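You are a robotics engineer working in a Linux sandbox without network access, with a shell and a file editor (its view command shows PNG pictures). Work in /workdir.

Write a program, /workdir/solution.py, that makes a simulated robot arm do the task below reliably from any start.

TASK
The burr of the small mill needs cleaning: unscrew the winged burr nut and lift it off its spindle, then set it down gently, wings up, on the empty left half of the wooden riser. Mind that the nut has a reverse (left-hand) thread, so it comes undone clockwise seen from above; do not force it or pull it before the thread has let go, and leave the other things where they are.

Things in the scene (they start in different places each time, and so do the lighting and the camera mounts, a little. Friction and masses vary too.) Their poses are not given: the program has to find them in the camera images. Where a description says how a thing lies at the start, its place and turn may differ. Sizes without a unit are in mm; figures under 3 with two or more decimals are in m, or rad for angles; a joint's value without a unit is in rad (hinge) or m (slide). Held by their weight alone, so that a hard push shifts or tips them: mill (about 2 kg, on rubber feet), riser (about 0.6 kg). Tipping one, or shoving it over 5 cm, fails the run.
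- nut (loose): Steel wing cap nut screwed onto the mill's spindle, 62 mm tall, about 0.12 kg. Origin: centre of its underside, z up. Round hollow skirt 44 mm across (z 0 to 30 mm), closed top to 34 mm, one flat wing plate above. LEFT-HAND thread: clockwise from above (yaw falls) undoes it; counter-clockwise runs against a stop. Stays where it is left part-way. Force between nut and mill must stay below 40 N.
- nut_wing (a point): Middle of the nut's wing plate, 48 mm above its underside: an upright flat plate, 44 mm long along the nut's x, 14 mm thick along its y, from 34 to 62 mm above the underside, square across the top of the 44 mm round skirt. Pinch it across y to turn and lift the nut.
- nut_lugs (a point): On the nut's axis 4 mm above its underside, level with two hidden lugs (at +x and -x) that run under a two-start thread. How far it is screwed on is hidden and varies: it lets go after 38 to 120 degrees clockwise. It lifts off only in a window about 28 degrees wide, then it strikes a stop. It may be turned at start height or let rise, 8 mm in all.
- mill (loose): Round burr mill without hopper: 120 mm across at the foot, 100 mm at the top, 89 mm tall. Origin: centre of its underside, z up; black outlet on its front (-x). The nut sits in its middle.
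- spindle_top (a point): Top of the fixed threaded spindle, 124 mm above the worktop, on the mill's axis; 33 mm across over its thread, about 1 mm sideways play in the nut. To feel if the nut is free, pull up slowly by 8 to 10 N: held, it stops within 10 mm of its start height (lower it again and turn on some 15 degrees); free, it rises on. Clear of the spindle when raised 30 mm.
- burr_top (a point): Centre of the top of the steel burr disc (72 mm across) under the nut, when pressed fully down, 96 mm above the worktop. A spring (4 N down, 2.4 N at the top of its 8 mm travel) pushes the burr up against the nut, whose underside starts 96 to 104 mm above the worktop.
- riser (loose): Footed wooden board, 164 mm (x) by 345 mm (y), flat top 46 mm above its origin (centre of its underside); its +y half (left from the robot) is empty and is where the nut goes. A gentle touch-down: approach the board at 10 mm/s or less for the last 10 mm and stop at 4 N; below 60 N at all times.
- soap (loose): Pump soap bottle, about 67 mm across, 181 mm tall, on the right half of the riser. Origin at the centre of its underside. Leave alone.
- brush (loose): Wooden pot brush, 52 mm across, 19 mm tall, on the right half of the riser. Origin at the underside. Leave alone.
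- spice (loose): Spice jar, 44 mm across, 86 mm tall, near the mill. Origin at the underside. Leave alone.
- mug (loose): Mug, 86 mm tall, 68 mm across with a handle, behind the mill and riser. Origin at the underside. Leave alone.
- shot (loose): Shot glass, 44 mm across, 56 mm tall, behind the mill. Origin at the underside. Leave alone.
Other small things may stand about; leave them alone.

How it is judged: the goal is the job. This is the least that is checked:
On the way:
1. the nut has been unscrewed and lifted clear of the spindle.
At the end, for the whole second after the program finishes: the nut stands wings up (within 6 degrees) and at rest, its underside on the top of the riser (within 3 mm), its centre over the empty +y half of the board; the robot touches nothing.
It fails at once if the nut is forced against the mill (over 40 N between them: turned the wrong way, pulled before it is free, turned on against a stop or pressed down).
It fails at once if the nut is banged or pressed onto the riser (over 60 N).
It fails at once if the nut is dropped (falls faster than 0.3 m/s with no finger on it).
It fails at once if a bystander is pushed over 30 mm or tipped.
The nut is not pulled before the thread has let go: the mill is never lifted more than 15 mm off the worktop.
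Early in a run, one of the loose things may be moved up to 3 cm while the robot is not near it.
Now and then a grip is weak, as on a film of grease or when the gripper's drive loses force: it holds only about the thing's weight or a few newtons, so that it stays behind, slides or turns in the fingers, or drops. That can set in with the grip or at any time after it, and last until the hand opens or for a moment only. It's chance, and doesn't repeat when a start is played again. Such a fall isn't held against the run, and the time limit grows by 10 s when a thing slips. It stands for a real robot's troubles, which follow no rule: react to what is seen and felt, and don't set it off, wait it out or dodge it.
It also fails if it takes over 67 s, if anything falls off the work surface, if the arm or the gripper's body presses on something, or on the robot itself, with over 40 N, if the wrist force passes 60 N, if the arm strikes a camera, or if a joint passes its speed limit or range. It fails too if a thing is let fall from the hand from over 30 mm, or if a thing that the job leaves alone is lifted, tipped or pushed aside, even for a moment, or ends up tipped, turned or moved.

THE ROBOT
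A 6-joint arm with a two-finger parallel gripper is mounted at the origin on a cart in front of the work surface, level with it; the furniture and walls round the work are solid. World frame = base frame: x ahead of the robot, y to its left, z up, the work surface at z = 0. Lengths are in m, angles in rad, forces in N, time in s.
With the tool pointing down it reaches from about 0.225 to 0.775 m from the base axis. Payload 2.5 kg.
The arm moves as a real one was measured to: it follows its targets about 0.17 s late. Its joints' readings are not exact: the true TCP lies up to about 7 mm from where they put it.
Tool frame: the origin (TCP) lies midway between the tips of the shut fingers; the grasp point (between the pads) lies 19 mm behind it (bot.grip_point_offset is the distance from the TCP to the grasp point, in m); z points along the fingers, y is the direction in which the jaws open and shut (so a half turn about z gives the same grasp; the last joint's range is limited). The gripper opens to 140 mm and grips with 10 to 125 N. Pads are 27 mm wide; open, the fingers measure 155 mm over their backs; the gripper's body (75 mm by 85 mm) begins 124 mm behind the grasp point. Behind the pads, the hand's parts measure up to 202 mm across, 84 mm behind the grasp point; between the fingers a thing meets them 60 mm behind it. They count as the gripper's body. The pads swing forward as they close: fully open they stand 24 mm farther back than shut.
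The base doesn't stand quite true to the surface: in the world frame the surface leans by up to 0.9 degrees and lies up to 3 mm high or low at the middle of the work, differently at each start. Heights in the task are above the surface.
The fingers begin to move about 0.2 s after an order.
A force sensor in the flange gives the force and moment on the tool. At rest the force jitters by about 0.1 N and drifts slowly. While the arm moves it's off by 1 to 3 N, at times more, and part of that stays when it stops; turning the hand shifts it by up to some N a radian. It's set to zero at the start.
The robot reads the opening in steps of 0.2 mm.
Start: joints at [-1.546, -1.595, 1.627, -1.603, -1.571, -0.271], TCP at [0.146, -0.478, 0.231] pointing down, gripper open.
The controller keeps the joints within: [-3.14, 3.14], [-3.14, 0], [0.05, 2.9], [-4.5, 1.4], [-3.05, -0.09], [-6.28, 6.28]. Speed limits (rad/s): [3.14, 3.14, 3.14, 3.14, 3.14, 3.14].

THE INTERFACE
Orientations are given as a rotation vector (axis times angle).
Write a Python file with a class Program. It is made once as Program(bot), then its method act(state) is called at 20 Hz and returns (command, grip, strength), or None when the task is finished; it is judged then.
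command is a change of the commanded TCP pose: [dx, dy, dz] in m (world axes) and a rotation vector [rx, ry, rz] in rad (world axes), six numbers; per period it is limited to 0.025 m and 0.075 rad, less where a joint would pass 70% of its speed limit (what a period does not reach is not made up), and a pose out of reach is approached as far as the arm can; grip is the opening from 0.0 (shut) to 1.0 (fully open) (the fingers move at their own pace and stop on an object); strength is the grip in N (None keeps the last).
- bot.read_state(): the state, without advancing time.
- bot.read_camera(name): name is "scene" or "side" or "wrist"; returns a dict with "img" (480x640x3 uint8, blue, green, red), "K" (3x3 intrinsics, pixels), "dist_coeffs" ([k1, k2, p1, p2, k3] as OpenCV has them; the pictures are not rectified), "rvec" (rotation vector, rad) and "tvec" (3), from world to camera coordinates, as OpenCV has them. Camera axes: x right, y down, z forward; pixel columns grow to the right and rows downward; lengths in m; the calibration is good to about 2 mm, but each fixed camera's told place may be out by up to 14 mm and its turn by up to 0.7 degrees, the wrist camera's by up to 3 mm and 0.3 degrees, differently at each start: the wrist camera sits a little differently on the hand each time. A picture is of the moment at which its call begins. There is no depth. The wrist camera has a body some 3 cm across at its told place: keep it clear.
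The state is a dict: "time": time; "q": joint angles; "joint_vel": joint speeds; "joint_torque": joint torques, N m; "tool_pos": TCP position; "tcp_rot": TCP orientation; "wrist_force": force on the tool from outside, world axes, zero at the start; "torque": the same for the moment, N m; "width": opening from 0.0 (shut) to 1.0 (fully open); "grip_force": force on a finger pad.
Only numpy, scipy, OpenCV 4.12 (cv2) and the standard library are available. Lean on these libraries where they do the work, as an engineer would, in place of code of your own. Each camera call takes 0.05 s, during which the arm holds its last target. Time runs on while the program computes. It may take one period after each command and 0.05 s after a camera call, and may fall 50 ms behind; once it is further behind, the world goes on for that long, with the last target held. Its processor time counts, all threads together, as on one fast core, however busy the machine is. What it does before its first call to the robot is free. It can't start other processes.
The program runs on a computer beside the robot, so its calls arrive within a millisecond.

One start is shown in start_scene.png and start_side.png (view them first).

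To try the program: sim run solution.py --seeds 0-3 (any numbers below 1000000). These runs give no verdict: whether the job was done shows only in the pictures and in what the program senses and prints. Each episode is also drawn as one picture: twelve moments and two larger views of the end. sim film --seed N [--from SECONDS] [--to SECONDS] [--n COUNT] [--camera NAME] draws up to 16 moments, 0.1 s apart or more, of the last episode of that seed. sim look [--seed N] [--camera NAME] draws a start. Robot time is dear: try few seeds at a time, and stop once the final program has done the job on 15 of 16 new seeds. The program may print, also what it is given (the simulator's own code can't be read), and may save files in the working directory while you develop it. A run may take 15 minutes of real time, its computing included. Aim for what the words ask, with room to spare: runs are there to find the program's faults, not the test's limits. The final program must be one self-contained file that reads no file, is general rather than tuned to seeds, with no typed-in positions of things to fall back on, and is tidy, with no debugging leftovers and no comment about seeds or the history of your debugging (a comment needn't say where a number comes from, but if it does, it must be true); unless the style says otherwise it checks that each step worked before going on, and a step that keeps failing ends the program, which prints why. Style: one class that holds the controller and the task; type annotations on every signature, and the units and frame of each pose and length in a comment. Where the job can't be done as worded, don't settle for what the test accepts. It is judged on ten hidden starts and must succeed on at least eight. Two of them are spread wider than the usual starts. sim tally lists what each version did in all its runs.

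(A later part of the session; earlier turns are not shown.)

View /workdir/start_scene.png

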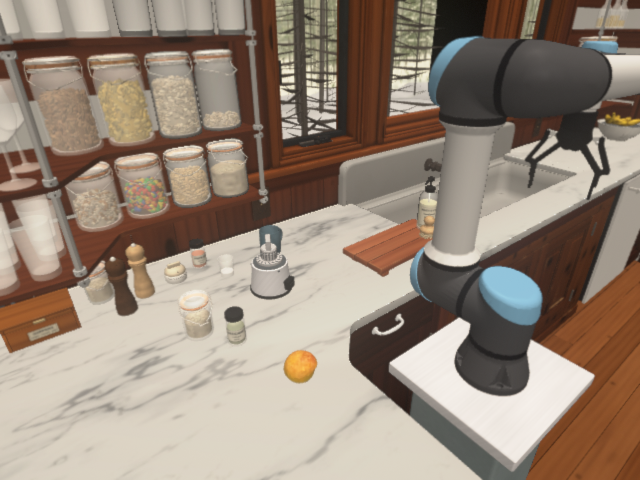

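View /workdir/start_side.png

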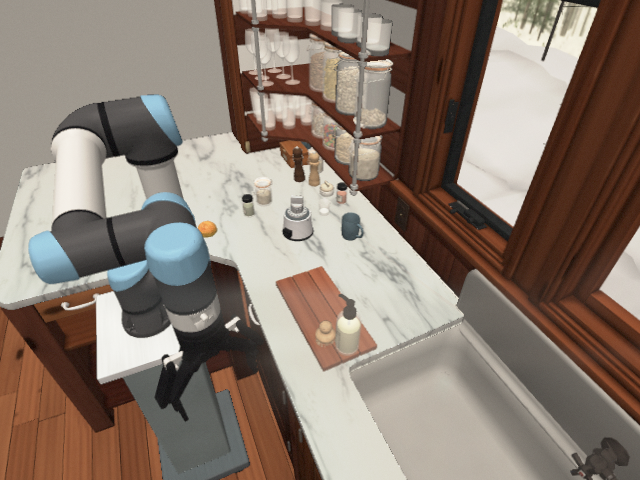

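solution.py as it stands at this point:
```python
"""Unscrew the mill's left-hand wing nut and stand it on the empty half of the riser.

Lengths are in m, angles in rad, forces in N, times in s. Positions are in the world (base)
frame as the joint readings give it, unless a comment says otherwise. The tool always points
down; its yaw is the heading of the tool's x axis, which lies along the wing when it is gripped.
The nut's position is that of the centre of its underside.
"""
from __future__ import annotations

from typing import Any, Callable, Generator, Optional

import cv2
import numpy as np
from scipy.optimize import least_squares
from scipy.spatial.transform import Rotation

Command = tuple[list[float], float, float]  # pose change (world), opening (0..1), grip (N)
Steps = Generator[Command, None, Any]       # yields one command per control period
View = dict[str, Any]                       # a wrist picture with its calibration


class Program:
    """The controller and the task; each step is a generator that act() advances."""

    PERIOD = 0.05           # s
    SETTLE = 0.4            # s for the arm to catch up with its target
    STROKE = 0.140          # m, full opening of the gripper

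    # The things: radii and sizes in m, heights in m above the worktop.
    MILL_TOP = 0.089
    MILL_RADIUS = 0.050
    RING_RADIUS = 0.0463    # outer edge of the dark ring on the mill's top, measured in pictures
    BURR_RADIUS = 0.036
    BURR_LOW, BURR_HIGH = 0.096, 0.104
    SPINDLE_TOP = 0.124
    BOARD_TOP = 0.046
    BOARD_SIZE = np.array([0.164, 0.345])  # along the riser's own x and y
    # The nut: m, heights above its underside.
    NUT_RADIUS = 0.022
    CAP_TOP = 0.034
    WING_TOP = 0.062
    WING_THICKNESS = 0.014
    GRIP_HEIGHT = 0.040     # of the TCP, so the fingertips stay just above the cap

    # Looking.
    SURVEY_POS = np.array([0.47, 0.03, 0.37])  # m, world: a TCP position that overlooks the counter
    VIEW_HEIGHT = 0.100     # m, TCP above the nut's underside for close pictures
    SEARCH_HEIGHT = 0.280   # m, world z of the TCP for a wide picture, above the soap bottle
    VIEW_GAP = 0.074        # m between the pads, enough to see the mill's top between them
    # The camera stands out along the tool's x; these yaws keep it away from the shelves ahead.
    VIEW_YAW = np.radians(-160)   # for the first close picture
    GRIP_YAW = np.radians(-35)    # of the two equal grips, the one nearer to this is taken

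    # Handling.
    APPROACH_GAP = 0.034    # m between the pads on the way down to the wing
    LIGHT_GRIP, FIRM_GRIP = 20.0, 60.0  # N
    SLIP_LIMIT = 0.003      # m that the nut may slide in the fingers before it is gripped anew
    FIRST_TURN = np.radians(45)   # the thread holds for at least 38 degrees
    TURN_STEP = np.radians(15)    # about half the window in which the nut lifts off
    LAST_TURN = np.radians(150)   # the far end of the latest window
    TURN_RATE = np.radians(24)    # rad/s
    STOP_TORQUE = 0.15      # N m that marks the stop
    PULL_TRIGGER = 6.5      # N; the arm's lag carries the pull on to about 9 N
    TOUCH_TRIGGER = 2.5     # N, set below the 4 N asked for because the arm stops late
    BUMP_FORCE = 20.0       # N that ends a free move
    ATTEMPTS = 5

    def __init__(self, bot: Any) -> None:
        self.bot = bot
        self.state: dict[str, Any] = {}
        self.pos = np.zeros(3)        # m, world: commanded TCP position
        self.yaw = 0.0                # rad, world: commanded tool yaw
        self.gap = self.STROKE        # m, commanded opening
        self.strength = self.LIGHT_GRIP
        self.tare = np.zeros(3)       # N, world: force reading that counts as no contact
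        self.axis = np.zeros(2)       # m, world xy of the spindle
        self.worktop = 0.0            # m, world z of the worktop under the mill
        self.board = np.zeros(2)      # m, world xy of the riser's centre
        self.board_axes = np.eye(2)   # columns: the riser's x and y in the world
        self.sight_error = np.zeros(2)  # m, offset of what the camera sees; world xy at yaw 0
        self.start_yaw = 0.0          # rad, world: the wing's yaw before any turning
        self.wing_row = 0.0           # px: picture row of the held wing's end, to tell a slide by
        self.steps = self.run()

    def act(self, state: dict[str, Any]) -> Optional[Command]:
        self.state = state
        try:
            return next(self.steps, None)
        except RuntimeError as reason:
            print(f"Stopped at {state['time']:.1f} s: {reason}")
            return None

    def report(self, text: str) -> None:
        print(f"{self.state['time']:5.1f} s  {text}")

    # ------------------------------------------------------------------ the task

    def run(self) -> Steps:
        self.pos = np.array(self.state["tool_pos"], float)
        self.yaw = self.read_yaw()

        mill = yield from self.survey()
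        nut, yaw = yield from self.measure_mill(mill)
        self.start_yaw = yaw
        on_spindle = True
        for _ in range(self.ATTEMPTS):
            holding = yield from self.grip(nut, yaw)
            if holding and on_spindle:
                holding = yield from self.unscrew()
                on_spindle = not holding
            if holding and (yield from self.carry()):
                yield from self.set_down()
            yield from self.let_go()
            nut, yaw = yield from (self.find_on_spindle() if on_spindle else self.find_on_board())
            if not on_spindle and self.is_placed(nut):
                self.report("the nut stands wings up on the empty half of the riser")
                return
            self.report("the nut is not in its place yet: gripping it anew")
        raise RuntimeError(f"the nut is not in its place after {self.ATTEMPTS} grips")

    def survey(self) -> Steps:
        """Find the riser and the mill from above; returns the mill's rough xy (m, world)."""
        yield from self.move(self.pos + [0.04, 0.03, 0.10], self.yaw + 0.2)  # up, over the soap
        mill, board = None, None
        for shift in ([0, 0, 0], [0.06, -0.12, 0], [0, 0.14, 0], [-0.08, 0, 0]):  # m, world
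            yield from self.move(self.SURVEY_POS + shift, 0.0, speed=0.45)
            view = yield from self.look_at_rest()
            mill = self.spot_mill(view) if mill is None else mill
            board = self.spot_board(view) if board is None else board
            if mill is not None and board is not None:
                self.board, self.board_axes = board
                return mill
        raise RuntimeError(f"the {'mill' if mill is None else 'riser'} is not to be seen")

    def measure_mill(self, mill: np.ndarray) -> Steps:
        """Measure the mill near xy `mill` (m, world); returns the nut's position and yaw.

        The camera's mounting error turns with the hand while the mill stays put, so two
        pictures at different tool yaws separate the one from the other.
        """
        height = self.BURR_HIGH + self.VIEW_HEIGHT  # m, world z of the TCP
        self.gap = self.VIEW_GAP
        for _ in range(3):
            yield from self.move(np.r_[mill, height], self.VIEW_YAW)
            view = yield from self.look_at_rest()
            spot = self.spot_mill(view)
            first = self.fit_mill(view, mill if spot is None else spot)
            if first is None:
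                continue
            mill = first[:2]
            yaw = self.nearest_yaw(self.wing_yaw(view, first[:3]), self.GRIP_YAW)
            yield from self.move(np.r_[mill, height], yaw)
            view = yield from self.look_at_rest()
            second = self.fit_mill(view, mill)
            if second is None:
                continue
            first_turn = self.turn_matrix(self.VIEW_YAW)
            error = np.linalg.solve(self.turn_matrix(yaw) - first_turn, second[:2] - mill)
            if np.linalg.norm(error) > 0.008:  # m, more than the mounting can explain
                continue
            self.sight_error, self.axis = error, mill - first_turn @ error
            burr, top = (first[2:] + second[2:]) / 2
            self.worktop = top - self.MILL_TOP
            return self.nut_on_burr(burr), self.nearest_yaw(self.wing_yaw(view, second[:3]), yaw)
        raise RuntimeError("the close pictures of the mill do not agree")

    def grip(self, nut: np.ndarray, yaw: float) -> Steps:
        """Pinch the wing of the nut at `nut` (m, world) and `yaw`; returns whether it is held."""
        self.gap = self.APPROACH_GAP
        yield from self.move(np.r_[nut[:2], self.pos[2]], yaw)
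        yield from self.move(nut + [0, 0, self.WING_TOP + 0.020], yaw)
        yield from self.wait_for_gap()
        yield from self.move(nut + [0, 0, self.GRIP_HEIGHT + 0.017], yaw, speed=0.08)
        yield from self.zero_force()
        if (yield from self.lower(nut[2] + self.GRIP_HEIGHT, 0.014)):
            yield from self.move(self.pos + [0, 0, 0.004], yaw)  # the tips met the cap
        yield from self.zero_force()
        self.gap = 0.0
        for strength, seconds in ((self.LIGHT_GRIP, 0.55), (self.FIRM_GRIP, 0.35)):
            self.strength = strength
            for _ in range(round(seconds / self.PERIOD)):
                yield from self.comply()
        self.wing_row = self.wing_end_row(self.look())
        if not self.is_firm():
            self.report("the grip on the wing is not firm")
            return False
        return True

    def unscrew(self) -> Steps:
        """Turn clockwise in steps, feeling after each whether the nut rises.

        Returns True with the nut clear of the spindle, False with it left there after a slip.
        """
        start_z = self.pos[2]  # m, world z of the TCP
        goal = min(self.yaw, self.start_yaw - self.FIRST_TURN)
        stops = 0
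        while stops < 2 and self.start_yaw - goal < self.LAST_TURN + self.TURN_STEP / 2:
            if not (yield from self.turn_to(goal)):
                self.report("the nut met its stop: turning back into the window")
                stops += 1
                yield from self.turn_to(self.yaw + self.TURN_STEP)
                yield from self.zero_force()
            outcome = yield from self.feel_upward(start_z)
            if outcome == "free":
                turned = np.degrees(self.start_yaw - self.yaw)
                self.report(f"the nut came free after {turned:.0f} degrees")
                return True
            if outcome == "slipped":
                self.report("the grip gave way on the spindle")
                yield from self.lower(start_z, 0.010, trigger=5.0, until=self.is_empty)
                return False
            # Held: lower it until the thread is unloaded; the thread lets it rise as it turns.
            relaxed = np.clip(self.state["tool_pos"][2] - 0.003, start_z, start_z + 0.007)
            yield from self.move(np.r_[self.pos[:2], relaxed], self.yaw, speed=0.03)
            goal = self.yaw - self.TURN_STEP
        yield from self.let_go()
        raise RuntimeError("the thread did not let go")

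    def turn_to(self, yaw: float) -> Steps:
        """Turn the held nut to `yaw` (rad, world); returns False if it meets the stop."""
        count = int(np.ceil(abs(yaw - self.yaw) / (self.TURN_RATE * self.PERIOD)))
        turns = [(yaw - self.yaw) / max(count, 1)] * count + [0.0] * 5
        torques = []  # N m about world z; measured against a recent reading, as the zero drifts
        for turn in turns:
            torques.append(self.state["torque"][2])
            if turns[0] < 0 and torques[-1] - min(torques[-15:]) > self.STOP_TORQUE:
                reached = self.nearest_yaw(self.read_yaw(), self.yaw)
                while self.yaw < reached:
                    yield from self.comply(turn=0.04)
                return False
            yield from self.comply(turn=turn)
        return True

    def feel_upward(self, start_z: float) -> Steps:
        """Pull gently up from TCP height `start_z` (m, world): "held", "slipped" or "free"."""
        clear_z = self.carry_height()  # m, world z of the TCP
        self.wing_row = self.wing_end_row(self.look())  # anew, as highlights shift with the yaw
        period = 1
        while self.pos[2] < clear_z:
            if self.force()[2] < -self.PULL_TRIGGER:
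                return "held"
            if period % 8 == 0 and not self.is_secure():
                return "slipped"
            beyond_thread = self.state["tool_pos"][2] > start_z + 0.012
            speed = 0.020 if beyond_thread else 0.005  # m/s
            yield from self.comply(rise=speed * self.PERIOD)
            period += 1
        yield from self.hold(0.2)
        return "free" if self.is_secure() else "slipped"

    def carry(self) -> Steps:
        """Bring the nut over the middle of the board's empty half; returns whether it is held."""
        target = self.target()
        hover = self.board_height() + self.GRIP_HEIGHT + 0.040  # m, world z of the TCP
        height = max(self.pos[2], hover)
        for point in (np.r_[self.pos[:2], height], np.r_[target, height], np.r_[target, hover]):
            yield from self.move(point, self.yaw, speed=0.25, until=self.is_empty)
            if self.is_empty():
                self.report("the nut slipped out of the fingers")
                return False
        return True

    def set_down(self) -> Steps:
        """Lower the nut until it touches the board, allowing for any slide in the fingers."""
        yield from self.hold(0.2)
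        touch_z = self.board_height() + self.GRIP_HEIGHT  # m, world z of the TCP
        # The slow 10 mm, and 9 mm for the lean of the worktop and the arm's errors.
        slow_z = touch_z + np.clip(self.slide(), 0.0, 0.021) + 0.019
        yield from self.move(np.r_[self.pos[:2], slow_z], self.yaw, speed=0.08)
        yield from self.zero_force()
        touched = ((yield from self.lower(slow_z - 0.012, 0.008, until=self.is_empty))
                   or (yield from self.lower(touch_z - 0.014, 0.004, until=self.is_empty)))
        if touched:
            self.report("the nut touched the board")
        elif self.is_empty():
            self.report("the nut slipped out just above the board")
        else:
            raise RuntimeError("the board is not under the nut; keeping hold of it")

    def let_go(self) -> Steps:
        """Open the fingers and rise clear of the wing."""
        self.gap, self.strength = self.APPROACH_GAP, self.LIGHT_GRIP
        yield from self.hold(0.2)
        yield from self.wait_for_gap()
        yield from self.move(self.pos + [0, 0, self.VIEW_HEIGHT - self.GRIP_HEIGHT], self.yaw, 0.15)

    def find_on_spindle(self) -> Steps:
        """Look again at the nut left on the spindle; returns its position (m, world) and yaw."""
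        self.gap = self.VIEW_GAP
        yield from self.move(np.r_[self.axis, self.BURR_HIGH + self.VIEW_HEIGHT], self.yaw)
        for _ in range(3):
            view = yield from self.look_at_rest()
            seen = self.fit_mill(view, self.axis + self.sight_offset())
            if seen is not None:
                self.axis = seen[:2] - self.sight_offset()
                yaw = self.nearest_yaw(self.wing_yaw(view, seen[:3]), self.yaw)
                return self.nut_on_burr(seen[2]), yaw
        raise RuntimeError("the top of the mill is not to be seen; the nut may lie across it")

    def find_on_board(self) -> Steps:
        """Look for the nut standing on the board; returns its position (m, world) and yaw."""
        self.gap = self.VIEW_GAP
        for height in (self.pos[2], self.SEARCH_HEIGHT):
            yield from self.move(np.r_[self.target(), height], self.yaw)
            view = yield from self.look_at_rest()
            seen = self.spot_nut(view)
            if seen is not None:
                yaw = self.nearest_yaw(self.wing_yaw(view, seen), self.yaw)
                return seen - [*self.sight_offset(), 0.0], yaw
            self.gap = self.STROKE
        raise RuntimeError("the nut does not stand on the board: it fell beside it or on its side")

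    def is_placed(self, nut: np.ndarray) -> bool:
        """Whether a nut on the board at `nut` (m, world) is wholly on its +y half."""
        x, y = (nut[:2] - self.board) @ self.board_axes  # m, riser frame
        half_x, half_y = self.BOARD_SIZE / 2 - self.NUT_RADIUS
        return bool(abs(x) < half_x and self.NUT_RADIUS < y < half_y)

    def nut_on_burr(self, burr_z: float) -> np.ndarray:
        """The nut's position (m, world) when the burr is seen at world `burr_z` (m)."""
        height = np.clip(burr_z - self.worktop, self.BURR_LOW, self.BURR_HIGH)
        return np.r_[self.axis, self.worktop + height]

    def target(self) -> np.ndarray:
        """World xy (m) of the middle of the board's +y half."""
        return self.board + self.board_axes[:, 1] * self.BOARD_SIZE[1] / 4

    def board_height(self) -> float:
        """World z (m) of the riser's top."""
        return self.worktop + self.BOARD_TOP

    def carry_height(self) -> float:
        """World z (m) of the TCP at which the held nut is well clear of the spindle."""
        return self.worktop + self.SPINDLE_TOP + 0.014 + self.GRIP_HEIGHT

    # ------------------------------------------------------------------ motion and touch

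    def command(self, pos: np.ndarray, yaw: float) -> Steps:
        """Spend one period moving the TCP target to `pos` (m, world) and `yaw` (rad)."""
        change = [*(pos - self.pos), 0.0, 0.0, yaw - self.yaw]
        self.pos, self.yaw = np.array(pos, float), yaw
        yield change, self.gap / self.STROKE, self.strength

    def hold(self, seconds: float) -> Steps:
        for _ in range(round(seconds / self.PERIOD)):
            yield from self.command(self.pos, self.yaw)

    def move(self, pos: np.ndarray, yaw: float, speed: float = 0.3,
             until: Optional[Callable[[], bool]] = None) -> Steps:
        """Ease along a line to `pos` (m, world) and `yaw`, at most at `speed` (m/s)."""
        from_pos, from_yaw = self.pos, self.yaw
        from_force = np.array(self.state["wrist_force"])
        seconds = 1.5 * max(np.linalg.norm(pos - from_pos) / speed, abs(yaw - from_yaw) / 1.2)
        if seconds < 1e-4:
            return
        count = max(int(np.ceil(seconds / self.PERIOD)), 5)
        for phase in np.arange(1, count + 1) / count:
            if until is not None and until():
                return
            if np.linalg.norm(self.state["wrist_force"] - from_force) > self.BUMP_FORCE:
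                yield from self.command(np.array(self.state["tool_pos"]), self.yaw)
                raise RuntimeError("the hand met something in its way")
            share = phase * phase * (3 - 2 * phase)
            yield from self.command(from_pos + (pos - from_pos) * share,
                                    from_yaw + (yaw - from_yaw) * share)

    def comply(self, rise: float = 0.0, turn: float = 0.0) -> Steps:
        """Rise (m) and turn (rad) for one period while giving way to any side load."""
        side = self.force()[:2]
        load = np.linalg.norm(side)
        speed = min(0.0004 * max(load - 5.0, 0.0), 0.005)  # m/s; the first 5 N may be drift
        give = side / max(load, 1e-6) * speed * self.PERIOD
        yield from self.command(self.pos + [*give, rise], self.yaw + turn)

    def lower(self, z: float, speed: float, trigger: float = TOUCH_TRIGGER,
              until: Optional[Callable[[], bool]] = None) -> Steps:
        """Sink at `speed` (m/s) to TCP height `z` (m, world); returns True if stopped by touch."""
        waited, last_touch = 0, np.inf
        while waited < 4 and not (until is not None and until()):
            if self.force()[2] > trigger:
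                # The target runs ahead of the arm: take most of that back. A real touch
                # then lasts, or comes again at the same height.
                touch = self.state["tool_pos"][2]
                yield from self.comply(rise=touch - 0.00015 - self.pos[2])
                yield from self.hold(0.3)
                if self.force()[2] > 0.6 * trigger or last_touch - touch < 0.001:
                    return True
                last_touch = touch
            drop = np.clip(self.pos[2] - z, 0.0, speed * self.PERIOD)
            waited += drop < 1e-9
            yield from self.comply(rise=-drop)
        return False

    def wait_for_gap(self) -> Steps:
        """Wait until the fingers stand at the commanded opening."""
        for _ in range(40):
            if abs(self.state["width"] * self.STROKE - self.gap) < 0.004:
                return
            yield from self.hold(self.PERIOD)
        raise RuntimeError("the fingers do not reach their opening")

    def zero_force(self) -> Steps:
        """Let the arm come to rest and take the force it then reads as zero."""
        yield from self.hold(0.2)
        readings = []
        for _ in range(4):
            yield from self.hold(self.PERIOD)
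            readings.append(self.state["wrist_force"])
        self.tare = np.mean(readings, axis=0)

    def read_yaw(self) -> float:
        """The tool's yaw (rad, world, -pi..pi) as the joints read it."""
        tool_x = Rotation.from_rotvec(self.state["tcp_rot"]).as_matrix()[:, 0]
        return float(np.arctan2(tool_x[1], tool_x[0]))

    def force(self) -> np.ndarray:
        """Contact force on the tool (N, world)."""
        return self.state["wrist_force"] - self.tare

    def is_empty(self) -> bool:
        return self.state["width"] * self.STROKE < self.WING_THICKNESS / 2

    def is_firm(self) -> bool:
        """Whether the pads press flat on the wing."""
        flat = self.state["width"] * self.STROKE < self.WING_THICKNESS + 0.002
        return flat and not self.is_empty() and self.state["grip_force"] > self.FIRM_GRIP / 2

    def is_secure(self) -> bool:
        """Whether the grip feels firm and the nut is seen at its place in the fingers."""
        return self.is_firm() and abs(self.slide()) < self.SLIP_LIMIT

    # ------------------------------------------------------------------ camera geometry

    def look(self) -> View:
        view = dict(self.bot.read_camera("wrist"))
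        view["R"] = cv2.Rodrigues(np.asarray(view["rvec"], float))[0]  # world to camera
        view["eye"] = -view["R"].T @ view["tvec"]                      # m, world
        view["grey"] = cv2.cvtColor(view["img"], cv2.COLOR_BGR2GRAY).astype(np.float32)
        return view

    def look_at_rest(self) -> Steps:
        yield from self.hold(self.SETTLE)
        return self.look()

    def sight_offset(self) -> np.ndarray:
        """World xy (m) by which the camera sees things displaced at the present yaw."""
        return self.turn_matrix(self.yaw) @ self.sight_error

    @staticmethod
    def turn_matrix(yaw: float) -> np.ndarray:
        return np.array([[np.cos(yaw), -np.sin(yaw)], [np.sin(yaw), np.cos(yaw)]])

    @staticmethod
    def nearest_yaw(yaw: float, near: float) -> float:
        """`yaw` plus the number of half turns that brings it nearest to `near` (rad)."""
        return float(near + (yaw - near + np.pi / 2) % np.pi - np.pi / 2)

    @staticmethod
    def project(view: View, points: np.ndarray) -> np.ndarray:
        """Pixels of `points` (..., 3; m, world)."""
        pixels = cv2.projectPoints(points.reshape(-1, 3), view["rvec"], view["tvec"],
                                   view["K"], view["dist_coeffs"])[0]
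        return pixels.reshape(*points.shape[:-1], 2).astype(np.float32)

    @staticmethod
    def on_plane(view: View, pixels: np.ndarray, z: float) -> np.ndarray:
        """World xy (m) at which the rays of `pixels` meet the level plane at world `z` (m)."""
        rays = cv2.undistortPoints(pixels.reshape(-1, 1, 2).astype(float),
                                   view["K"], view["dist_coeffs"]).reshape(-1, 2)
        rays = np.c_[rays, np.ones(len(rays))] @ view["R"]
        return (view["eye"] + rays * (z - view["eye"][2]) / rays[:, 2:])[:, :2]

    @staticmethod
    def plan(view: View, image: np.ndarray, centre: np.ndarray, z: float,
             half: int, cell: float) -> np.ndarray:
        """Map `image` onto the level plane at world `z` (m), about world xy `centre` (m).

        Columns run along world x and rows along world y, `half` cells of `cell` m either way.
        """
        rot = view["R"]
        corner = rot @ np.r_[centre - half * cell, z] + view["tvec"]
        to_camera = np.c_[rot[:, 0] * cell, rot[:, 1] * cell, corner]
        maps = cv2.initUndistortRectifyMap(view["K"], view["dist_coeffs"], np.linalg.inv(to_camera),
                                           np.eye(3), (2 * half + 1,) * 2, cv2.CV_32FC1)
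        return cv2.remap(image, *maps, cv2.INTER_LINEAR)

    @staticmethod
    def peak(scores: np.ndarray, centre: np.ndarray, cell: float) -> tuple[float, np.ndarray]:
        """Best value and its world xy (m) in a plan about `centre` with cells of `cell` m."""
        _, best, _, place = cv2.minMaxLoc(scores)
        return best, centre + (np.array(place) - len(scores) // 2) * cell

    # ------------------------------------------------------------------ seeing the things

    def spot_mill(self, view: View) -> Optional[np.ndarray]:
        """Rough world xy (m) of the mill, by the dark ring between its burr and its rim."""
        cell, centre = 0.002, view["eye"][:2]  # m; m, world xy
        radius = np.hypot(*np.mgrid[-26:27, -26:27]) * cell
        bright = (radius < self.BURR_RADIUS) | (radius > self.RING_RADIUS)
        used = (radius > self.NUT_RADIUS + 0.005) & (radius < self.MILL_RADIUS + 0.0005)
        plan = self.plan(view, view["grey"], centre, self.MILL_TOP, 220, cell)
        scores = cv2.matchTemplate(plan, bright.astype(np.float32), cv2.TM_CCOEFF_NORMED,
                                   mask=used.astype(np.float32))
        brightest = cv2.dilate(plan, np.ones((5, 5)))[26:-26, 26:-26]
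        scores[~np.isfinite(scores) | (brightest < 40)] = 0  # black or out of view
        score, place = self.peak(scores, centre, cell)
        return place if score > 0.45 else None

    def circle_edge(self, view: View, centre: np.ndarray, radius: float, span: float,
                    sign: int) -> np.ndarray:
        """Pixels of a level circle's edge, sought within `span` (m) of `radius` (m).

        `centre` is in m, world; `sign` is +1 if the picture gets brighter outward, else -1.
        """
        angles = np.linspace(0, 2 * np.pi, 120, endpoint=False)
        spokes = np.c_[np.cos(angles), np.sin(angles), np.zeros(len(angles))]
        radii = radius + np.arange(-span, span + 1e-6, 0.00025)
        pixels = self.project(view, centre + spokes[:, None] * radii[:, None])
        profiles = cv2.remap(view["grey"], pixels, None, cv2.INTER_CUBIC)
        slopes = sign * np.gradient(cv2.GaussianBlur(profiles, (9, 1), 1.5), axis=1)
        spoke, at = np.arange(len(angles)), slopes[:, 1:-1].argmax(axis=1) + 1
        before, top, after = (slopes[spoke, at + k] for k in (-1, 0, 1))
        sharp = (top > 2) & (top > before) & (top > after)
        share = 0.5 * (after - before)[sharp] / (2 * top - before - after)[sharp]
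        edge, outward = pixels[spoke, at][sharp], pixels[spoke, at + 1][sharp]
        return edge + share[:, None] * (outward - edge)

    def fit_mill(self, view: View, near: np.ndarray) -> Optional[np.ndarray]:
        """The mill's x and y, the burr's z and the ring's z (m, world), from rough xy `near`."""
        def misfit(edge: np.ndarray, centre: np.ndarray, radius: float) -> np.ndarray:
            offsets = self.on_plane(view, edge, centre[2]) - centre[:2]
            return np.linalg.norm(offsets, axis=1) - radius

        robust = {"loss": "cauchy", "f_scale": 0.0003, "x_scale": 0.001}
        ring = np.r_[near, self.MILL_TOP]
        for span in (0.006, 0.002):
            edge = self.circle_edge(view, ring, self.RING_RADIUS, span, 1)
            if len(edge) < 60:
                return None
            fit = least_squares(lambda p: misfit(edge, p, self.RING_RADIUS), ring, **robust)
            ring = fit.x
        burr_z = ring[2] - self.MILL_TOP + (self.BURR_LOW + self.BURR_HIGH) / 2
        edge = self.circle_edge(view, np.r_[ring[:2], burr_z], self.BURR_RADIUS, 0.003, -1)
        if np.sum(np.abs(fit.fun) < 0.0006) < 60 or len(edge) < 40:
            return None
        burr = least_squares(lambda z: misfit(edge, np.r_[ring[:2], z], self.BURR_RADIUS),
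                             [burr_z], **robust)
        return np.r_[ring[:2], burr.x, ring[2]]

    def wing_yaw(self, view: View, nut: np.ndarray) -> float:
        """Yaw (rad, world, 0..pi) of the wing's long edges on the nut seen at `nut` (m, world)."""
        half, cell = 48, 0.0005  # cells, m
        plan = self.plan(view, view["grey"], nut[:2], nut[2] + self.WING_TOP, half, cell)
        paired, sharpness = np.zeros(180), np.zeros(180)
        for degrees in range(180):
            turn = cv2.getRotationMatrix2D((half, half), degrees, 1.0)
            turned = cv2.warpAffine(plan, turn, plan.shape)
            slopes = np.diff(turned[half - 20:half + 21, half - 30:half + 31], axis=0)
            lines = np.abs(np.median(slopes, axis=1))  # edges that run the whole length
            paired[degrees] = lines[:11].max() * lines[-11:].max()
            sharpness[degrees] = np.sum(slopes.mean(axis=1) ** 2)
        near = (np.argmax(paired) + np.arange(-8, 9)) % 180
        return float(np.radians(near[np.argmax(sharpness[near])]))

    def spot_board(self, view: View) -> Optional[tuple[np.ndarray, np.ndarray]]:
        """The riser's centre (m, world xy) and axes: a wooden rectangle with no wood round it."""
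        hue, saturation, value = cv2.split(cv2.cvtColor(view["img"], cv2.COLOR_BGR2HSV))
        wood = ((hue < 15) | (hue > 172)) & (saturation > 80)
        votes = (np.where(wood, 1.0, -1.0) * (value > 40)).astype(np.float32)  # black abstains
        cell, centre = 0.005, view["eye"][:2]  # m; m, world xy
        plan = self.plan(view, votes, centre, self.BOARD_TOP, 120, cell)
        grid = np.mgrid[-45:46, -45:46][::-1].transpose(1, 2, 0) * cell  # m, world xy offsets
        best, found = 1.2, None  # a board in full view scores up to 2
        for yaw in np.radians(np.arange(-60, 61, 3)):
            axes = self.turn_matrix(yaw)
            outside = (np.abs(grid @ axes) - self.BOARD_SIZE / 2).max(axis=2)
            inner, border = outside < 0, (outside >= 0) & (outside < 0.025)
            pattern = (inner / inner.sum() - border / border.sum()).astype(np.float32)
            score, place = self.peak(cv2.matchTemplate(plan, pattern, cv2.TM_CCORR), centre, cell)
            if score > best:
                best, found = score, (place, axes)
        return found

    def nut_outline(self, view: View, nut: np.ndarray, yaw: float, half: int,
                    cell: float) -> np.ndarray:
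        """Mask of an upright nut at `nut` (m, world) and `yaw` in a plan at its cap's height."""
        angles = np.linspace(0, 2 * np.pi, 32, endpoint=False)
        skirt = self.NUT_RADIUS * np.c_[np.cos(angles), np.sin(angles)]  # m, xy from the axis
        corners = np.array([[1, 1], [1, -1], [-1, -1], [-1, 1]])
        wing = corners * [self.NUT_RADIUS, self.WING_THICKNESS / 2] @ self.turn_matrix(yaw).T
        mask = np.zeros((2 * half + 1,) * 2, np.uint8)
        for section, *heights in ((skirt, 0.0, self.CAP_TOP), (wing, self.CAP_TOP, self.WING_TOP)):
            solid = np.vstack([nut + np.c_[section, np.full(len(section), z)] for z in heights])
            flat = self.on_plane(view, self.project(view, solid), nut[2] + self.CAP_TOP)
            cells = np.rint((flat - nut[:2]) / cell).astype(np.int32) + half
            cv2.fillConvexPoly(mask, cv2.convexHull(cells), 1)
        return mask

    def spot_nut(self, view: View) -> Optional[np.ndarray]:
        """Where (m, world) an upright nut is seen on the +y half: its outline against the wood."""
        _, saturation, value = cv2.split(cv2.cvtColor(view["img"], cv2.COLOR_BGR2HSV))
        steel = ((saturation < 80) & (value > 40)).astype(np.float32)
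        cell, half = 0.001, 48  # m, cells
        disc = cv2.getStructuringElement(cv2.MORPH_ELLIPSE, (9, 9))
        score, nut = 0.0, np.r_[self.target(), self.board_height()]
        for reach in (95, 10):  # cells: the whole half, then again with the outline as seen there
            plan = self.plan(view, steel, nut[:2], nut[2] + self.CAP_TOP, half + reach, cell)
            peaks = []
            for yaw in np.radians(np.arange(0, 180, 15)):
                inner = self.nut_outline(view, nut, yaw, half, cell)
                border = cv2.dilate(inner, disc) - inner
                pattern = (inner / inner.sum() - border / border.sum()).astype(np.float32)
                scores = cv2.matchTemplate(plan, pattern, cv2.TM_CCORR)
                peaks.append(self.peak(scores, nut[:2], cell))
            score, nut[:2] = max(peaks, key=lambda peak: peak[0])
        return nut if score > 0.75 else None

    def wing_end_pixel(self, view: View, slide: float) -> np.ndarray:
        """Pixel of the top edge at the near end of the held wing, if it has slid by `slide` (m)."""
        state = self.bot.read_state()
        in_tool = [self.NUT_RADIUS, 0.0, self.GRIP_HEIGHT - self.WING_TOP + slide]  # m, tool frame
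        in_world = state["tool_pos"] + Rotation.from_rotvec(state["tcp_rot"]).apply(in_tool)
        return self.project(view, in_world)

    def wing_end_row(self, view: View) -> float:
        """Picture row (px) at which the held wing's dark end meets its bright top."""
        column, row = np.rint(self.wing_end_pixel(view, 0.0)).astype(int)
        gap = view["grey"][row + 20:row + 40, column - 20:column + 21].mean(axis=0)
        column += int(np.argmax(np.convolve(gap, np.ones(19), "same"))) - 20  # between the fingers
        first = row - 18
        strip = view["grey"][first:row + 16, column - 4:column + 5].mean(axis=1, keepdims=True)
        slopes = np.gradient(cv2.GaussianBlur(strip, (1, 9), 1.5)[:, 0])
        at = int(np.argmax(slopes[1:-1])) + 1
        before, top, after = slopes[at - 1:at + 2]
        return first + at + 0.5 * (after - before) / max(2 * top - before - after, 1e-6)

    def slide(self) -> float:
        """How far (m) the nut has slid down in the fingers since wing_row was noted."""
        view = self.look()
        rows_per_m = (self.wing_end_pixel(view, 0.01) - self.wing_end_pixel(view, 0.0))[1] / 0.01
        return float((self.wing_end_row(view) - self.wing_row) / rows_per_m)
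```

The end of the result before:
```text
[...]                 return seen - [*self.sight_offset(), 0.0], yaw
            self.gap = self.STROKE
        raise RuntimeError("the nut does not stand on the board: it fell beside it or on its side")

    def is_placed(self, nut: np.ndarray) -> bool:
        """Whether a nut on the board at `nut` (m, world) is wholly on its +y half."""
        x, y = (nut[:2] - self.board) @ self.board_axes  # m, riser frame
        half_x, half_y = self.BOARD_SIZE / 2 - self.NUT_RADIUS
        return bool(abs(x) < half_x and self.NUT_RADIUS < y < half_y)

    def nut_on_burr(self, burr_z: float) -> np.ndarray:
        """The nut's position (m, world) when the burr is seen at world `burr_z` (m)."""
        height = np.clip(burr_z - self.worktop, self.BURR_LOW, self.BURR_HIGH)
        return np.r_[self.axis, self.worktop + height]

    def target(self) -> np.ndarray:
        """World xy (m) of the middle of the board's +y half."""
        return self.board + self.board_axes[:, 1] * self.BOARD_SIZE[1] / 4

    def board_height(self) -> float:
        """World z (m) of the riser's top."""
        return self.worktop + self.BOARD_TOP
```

```bash
cd /workdir; sed -i 's/np.linalg.norm(error) > 0.008/np.linalg.norm(error) > 0.012/' solution.py; sim run solution.py --seeds 100-107
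```

```text
seed 100: ran (29.6 s)
  peaks (forces smoothed over 0.04 s; joint_speed as a share of its limit): {'wrist_N': 4.54, 'joint_speed': 0.43}
  printed:
     19.8 s  the nut came free after 45 degrees
     26.9 s  the nut touched the board
     28.2 s  the nut stands wings up on the empty half of the riser
seed 101: ran (39.5 s)
  peaks (forces smoothed over 0.04 s; joint_speed as a share of its limit): {'wrist_N': 7.99, 'joint_speed': 0.43}
  printed:
     29.3 s  the nut came free after 105 degrees
     36.8 s  the nut touched the board
     38.1 s  the nut stands wings up on the empty half of the riser
seed 102: ran (35.7 s)
  peaks (forces smoothed over 0.04 s; joint_speed as a share of its limit): {'wrist_N': 8.52, 'joint_speed': 0.4}
  printed:
     26.7 s  the nut came free after 75 degrees
     33.0 s  the nut touched the board
     34.4 s  the nut stands wings up on the empty half of the riser
seed 103: ran (37.6 s)
  peaks (forces smoothed over 0.04 s; joint_speed as a share of its limit): {'wrist_N': 7.78, 'joint_speed': 0.4}
  printed:
     14.2 s  the grip on the wing is not firm
     15.9 s  the nut is not in its place yet: gripping it anew
     28.9 s  the nut came free after 60 degrees
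     34.9 s  the nut touched the board
     36.2 s  the nut stands wings up on the empty half of the riser
seed 104: ran (38.1 s)
  peaks (forces smoothed over 0.04 s; joint_speed as a share of its limit): {'wrist_N': 8.9, 'joint_speed': 0.4}
  printed:
     28.4 s  the nut came free after 105 degrees
     35.4 s  the nut touched the board
     36.8 s  the nut stands wings up on the empty half of the riser
seed 105: ran (36.35 s)
  peaks (forces smoothed over 0.04 s; joint_speed as a share of its limit): {'wrist_N': 9.83, 'joint_speed': 0.43}
  printed:
     26.8 s  the nut came free after 90 degrees
     33.6 s  the nut touched the board
     35.0 s  the nut stands wings up on the empty half of the riser
seed 106: ran (30.45 s)
  peaks (forces smoothed over 0.04 s; joint_speed as a share of its limit): {'wrist_N': 4.41, 'joint_speed': 0.43}
  printed:
     20.3 s  the nut came free after 45 degrees
     27.8 s  the nut touched the board
     29.1 s  the nut stands wings up on the empty half of the riser
seed 107: ran (40.65 s)
  peaks (forces smoothed over 0.04 s; joint_speed as a share of its limit): {'wrist_N': 8.97, 'joint_speed': 0.45}
  printed:
     30.6 s  the nut came free after 120 degrees
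     38.0 s  the nut touched the board
     39.3 s  the nut stands wings up on the empty half of the riser
seed 100 drawn, picture: /workdir/pics/film_38_100.png
seed 101 drawn, picture: /workdir/pics/film_38_101.png
seed 102 drawn, picture: /workdir/pics/film_38_102.png
seed 103 drawn, picture: /workdir/pics/film_38_103.png
seed 104 drawn, picture: /workdir/pics/film_38_104.png
seed 105 drawn, picture: /workdir/pics/film_38_105.png
seed 106 drawn, picture: /workdir/pics/film_38_106.png
seed 107 drawn, picture: /workdir/pics/film_38_107.png
8 run
```

```bash
cd /workdir; sim run solution.py --seeds 108-115; python3 - <<'E'
import cv2,glob,numpy as np
ims=[]
for s in range(100,116):
    im=cv2.imread(glob.glob(f'pics/film_*_{s}.png')[0])[675:]
    im=np.hstack([im[60:360,150:450],im[110:410,800:1100]]);cv2.putText(im,str(s),(5,22),0,.8,(0,0,255),2);ims.append(im)
for k in(0,1): cv2.imwrite(f'pics/end{k}.png',np.vstack([np.hstack(ims[i:i+2]) for i in range(8*k,8*k+8,2)]))
E
```

View /workdir/pics/end0.png

View /workdir/pics/end1.png

```text
seed 108: ran (39.7 s)
  peaks (forces smoothed over 0.04 s; joint_speed as a share of its limit): {'wrist_N': 8.13, 'joint_speed': 0.42}
  printed:
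     28.9 s  the nut came free after 105 degrees
     37.0 s  the nut touched the board
     38.4 s  the nut stands wings up on the empty half of the riser
seed 109: ran (32.95 s)
  peaks (forces smoothed over 0.04 s; joint_speed as a share of its limit): {'wrist_N': 7.42, 'joint_speed': 0.42}
  printed:
     24.5 s  the nut came free after 75 degrees
     30.2 s  the nut touched the board
     31.6 s  the nut stands wings up on the empty half of the riser
seed 110: ran (38.85 s)
  peaks (forces smoothed over 0.04 s; joint_speed as a share of its limit): {'wrist_N': 7.47, 'joint_speed': 0.41}
  printed:
     29.1 s  the nut came free after 105 degrees
     36.1 s  the nut touched the board
     37.5 s  the nut stands wings up on the empty half of the riser
seed 111: ran (31.25 s)
  peaks (forces smoothed over 0.04 s; joint_speed as a share of its limit): {'wrist_N': 8.02, 'joint_speed': 0.41}
  printed:
     22.6 s  the nut came free after 60 degrees
     28.6 s  the nut touched the board
     29.9 s  the nut stands wings up on the empty half of the riser
seed 112: ran (39.7 s)
  peaks (forces smoothed over 0.04 s; joint_speed as a share of its limit): {'wrist_N': 9.18, 'joint_speed': 0.42}
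  printed:
     30.6 s  the nut came free after 120 degrees
     37.0 s  the nut touched the board
     38.4 s  the nut stands wings up on the empty half of the riser
seed 113: ran (37.1 s)
  peaks (forces smoothed over 0.04 s; joint_speed as a share of its limit): {'wrist_N': 8.28, 'joint_speed': 0.43}
  printed:
     27.1 s  the nut came free after 90 degrees
     34.4 s  the nut touched the board
     35.8 s  the nut stands wings up on the empty half of the riser
seed 114: ran (33.7 s)
  peaks (forces smoothed over 0.04 s; joint_speed as a share of its limit): {'wrist_N': 8.74, 'joint_speed': 0.42}
  printed:
     24.9 s  the nut came free after 75 degrees
     31.0 s  the nut touched the board
     32.4 s  the nut stands wings up on the empty half of the riser
seed 115: ran (42.85 s)
  peaks (forces smoothed over 0.04 s; joint_speed as a share of its limit): {'wrist_N': 9.11, 'joint_speed': 0.42}
  printed:
     33.9 s  the nut came free after 135 degrees
     40.1 s  the nut touched the board
     41.5 s  the nut stands wings up on the empty half of the riser
seed 108 drawn, picture: /workdir/pics/film_46_108.png
seed 109 drawn, picture: /workdir/pics/film_46_109.png
seed 110 drawn, picture: /workdir/pics/film_46_110.png
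seed 111 drawn, picture: /workdir/pics/film_46_111.png
seed 112 drawn, picture: /workdir/pics/film_46_112.png
seed 113 drawn, picture: /workdir/pics/film_46_113.png
seed 114 drawn, picture: /workdir/pics/film_46_114.png
seed 115 drawn, picture: /workdir/pics/film_46_115.png
8 run
```

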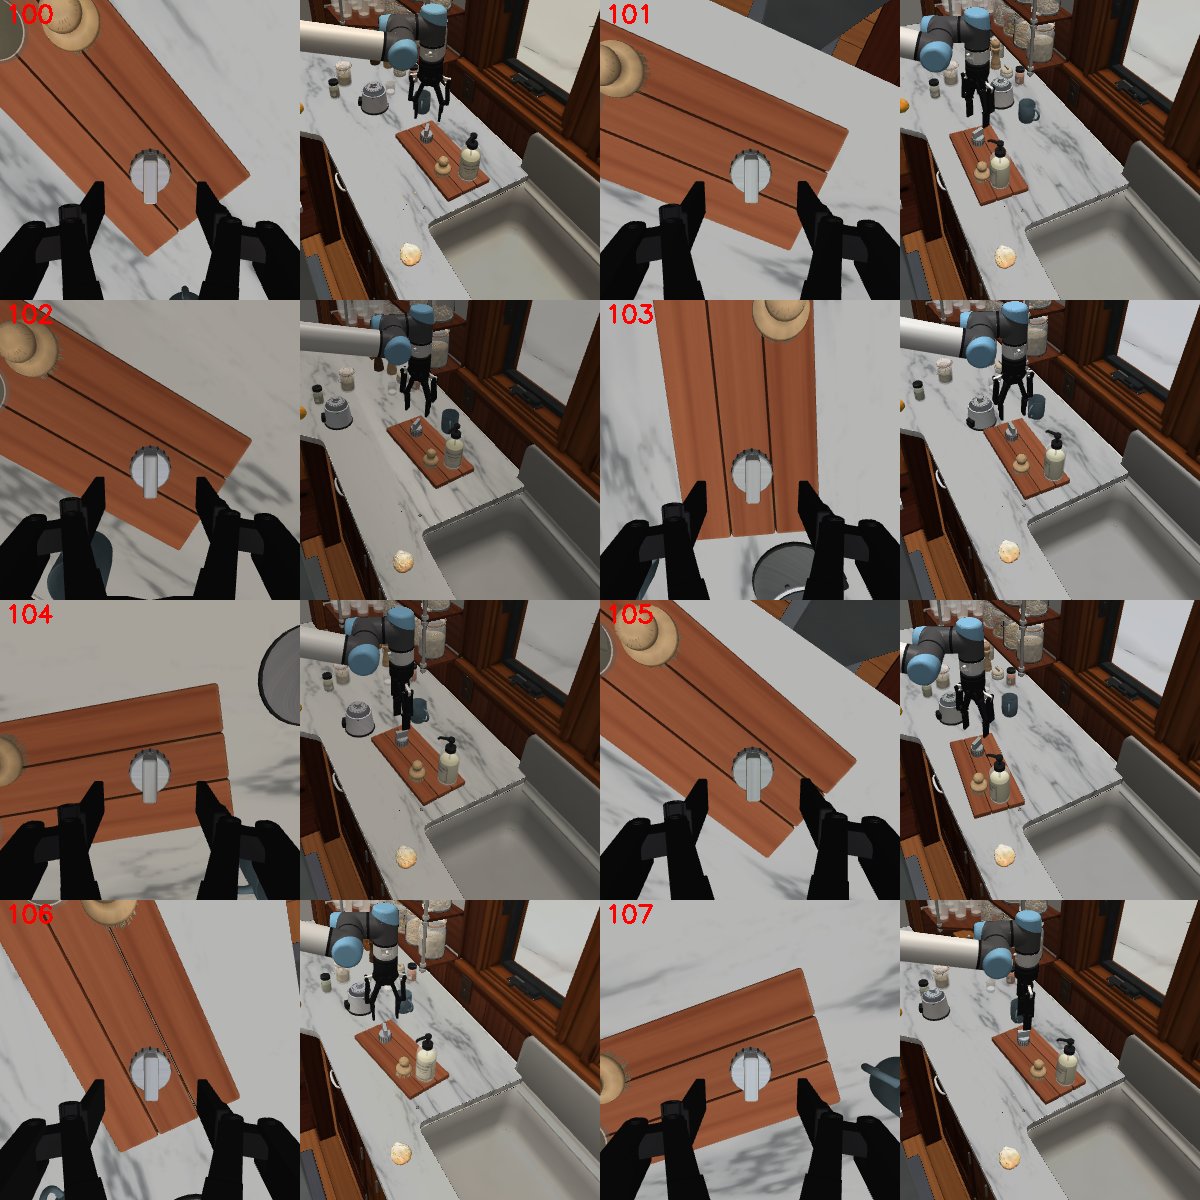

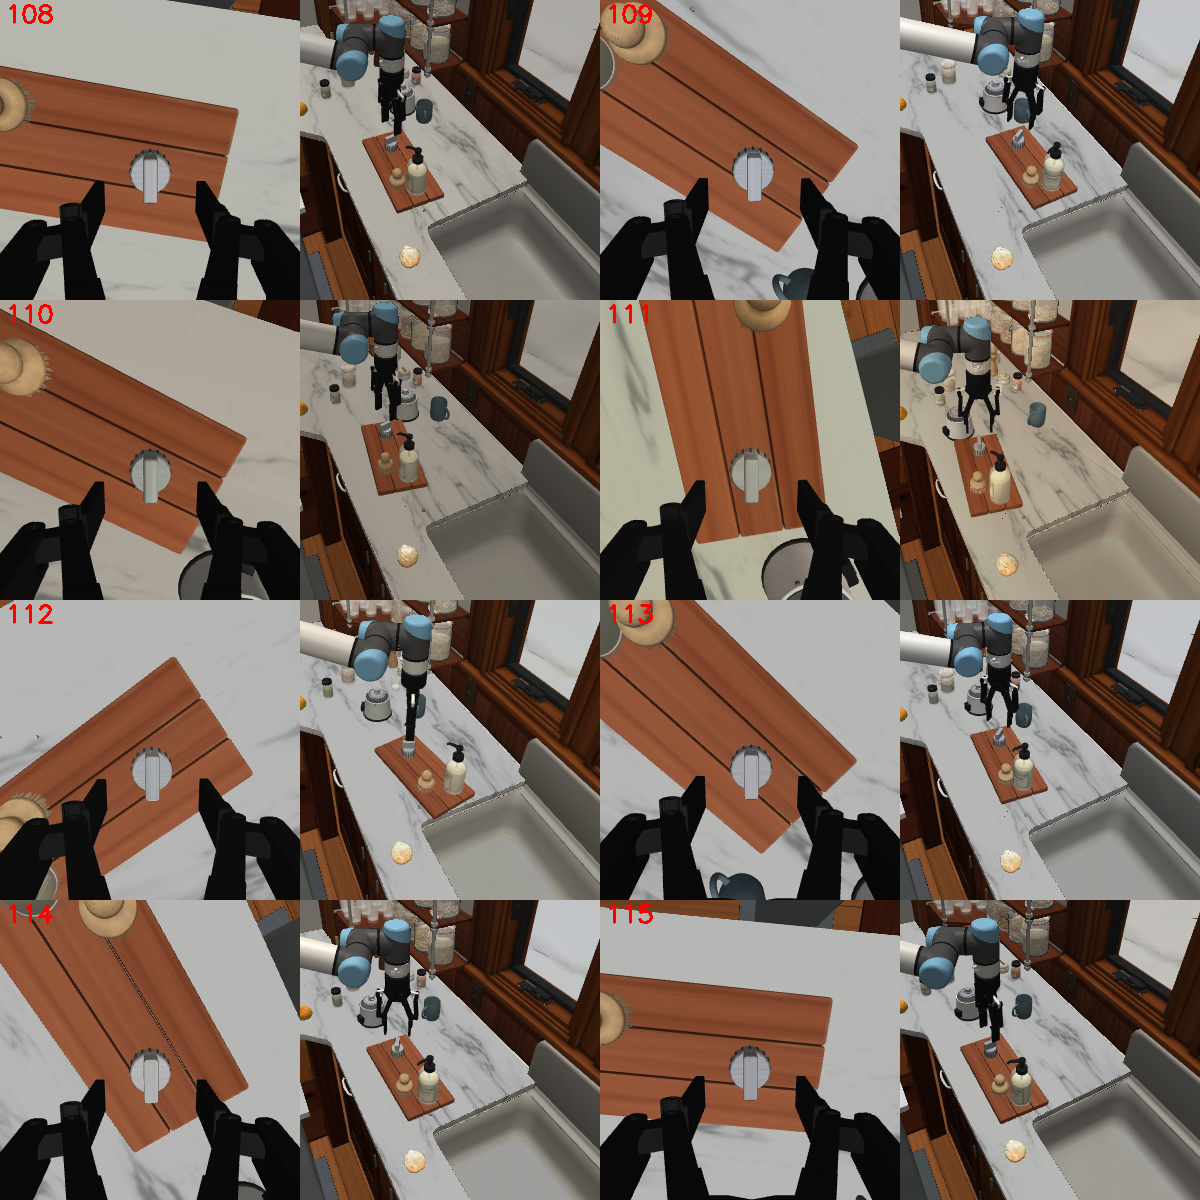

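```bash
cd /workdir; sim tally; grep -n -i "print(\|seed\|open(\|SPOT\"" solution.py; python3 - <<'E'
import ast
t=ast.parse(open('solution.py').read())
print([c.name for c in ast.walk(t) if isinstance(c,ast.ClassDef)],[f.name for f in ast.walk(t) if isinstance(f,ast.FunctionDef) and (f.returns is None or any(a.annotation is None and a.arg!='self' for a in f.args.args))])
E
wc -l solution.py
```

```text
versions 1-1: 2 runs
version 2, dev/p1.py: 6 runs, on seeds 2-7; peak wrist force 1 N, highest fall 0 mm, largest shift of a thing to be left alone 0 mm
version 3, dev/t_e1.py: 2 runs, on seeds 2-3; peak wrist force 10 N, highest fall 0 mm, largest shift of a thing to be left alone 0 mm
version 4, dev/t_n1.py: 2 runs, on seeds 4-5; peak wrist force 0 N, highest fall 0 mm, largest shift of a thing to be left alone 0 mm
version 5, dev/t_d1.py: 4 runs, on seeds 6-9; peak wrist force 0 N, highest fall 0 mm, largest shift of a thing to be left alone 0 mm
version 6, dev/t_n1.py: 2 runs, on seeds 4-5; peak wrist force 10 N, highest fall 0 mm, largest shift of a thing to be left alone 0 mm
version 7, dev/t_d1.py: 4 runs, on seeds 6-9; peak wrist force 9 N, highest fall 112 mm, largest shift of a thing to be left alone 1 mm
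version 8, dev/t_n2.py: 4 runs, on seeds 8,10-12; peak wrist force 9 N, highest fall 0 mm, largest shift of a thing to be left alone 0 mm
version 9, dev/t_fa.py: 1 runs, on seeds 12; peak wrist force 9 N, highest fall 0 mm, largest shift of a thing to be left alone 0 mm
version 10, dev/t_fb.py: 1 runs, on seeds 6; peak wrist force 4 N, highest fall 1 mm, largest shift of a thing to be left alone 0 mm
version 11, dev/t_fc.py: 1 runs, on seeds 6; peak wrist force 3 N, highest fall 0 mm, largest shift of a thing to be left alone 0 mm
version 12, dev/t_fd.py: 1 runs, on seeds 6; peak wrist force 13 N, highest fall 9 mm, largest shift of a thing to be left alone 0 mm
version 13, solution.py as it stands: 16 runs, on seeds 100-115; peak wrist force 10 N, highest fall 0 mm, largest shift of a thing to be left alone 0 mm
90:            print(f"Stopped at {state['time']:.1f} s: {reason}")
94:        print(f"{self.state['time']:5.1f} s  {text}")
['Program'] []
641 solution.py
```

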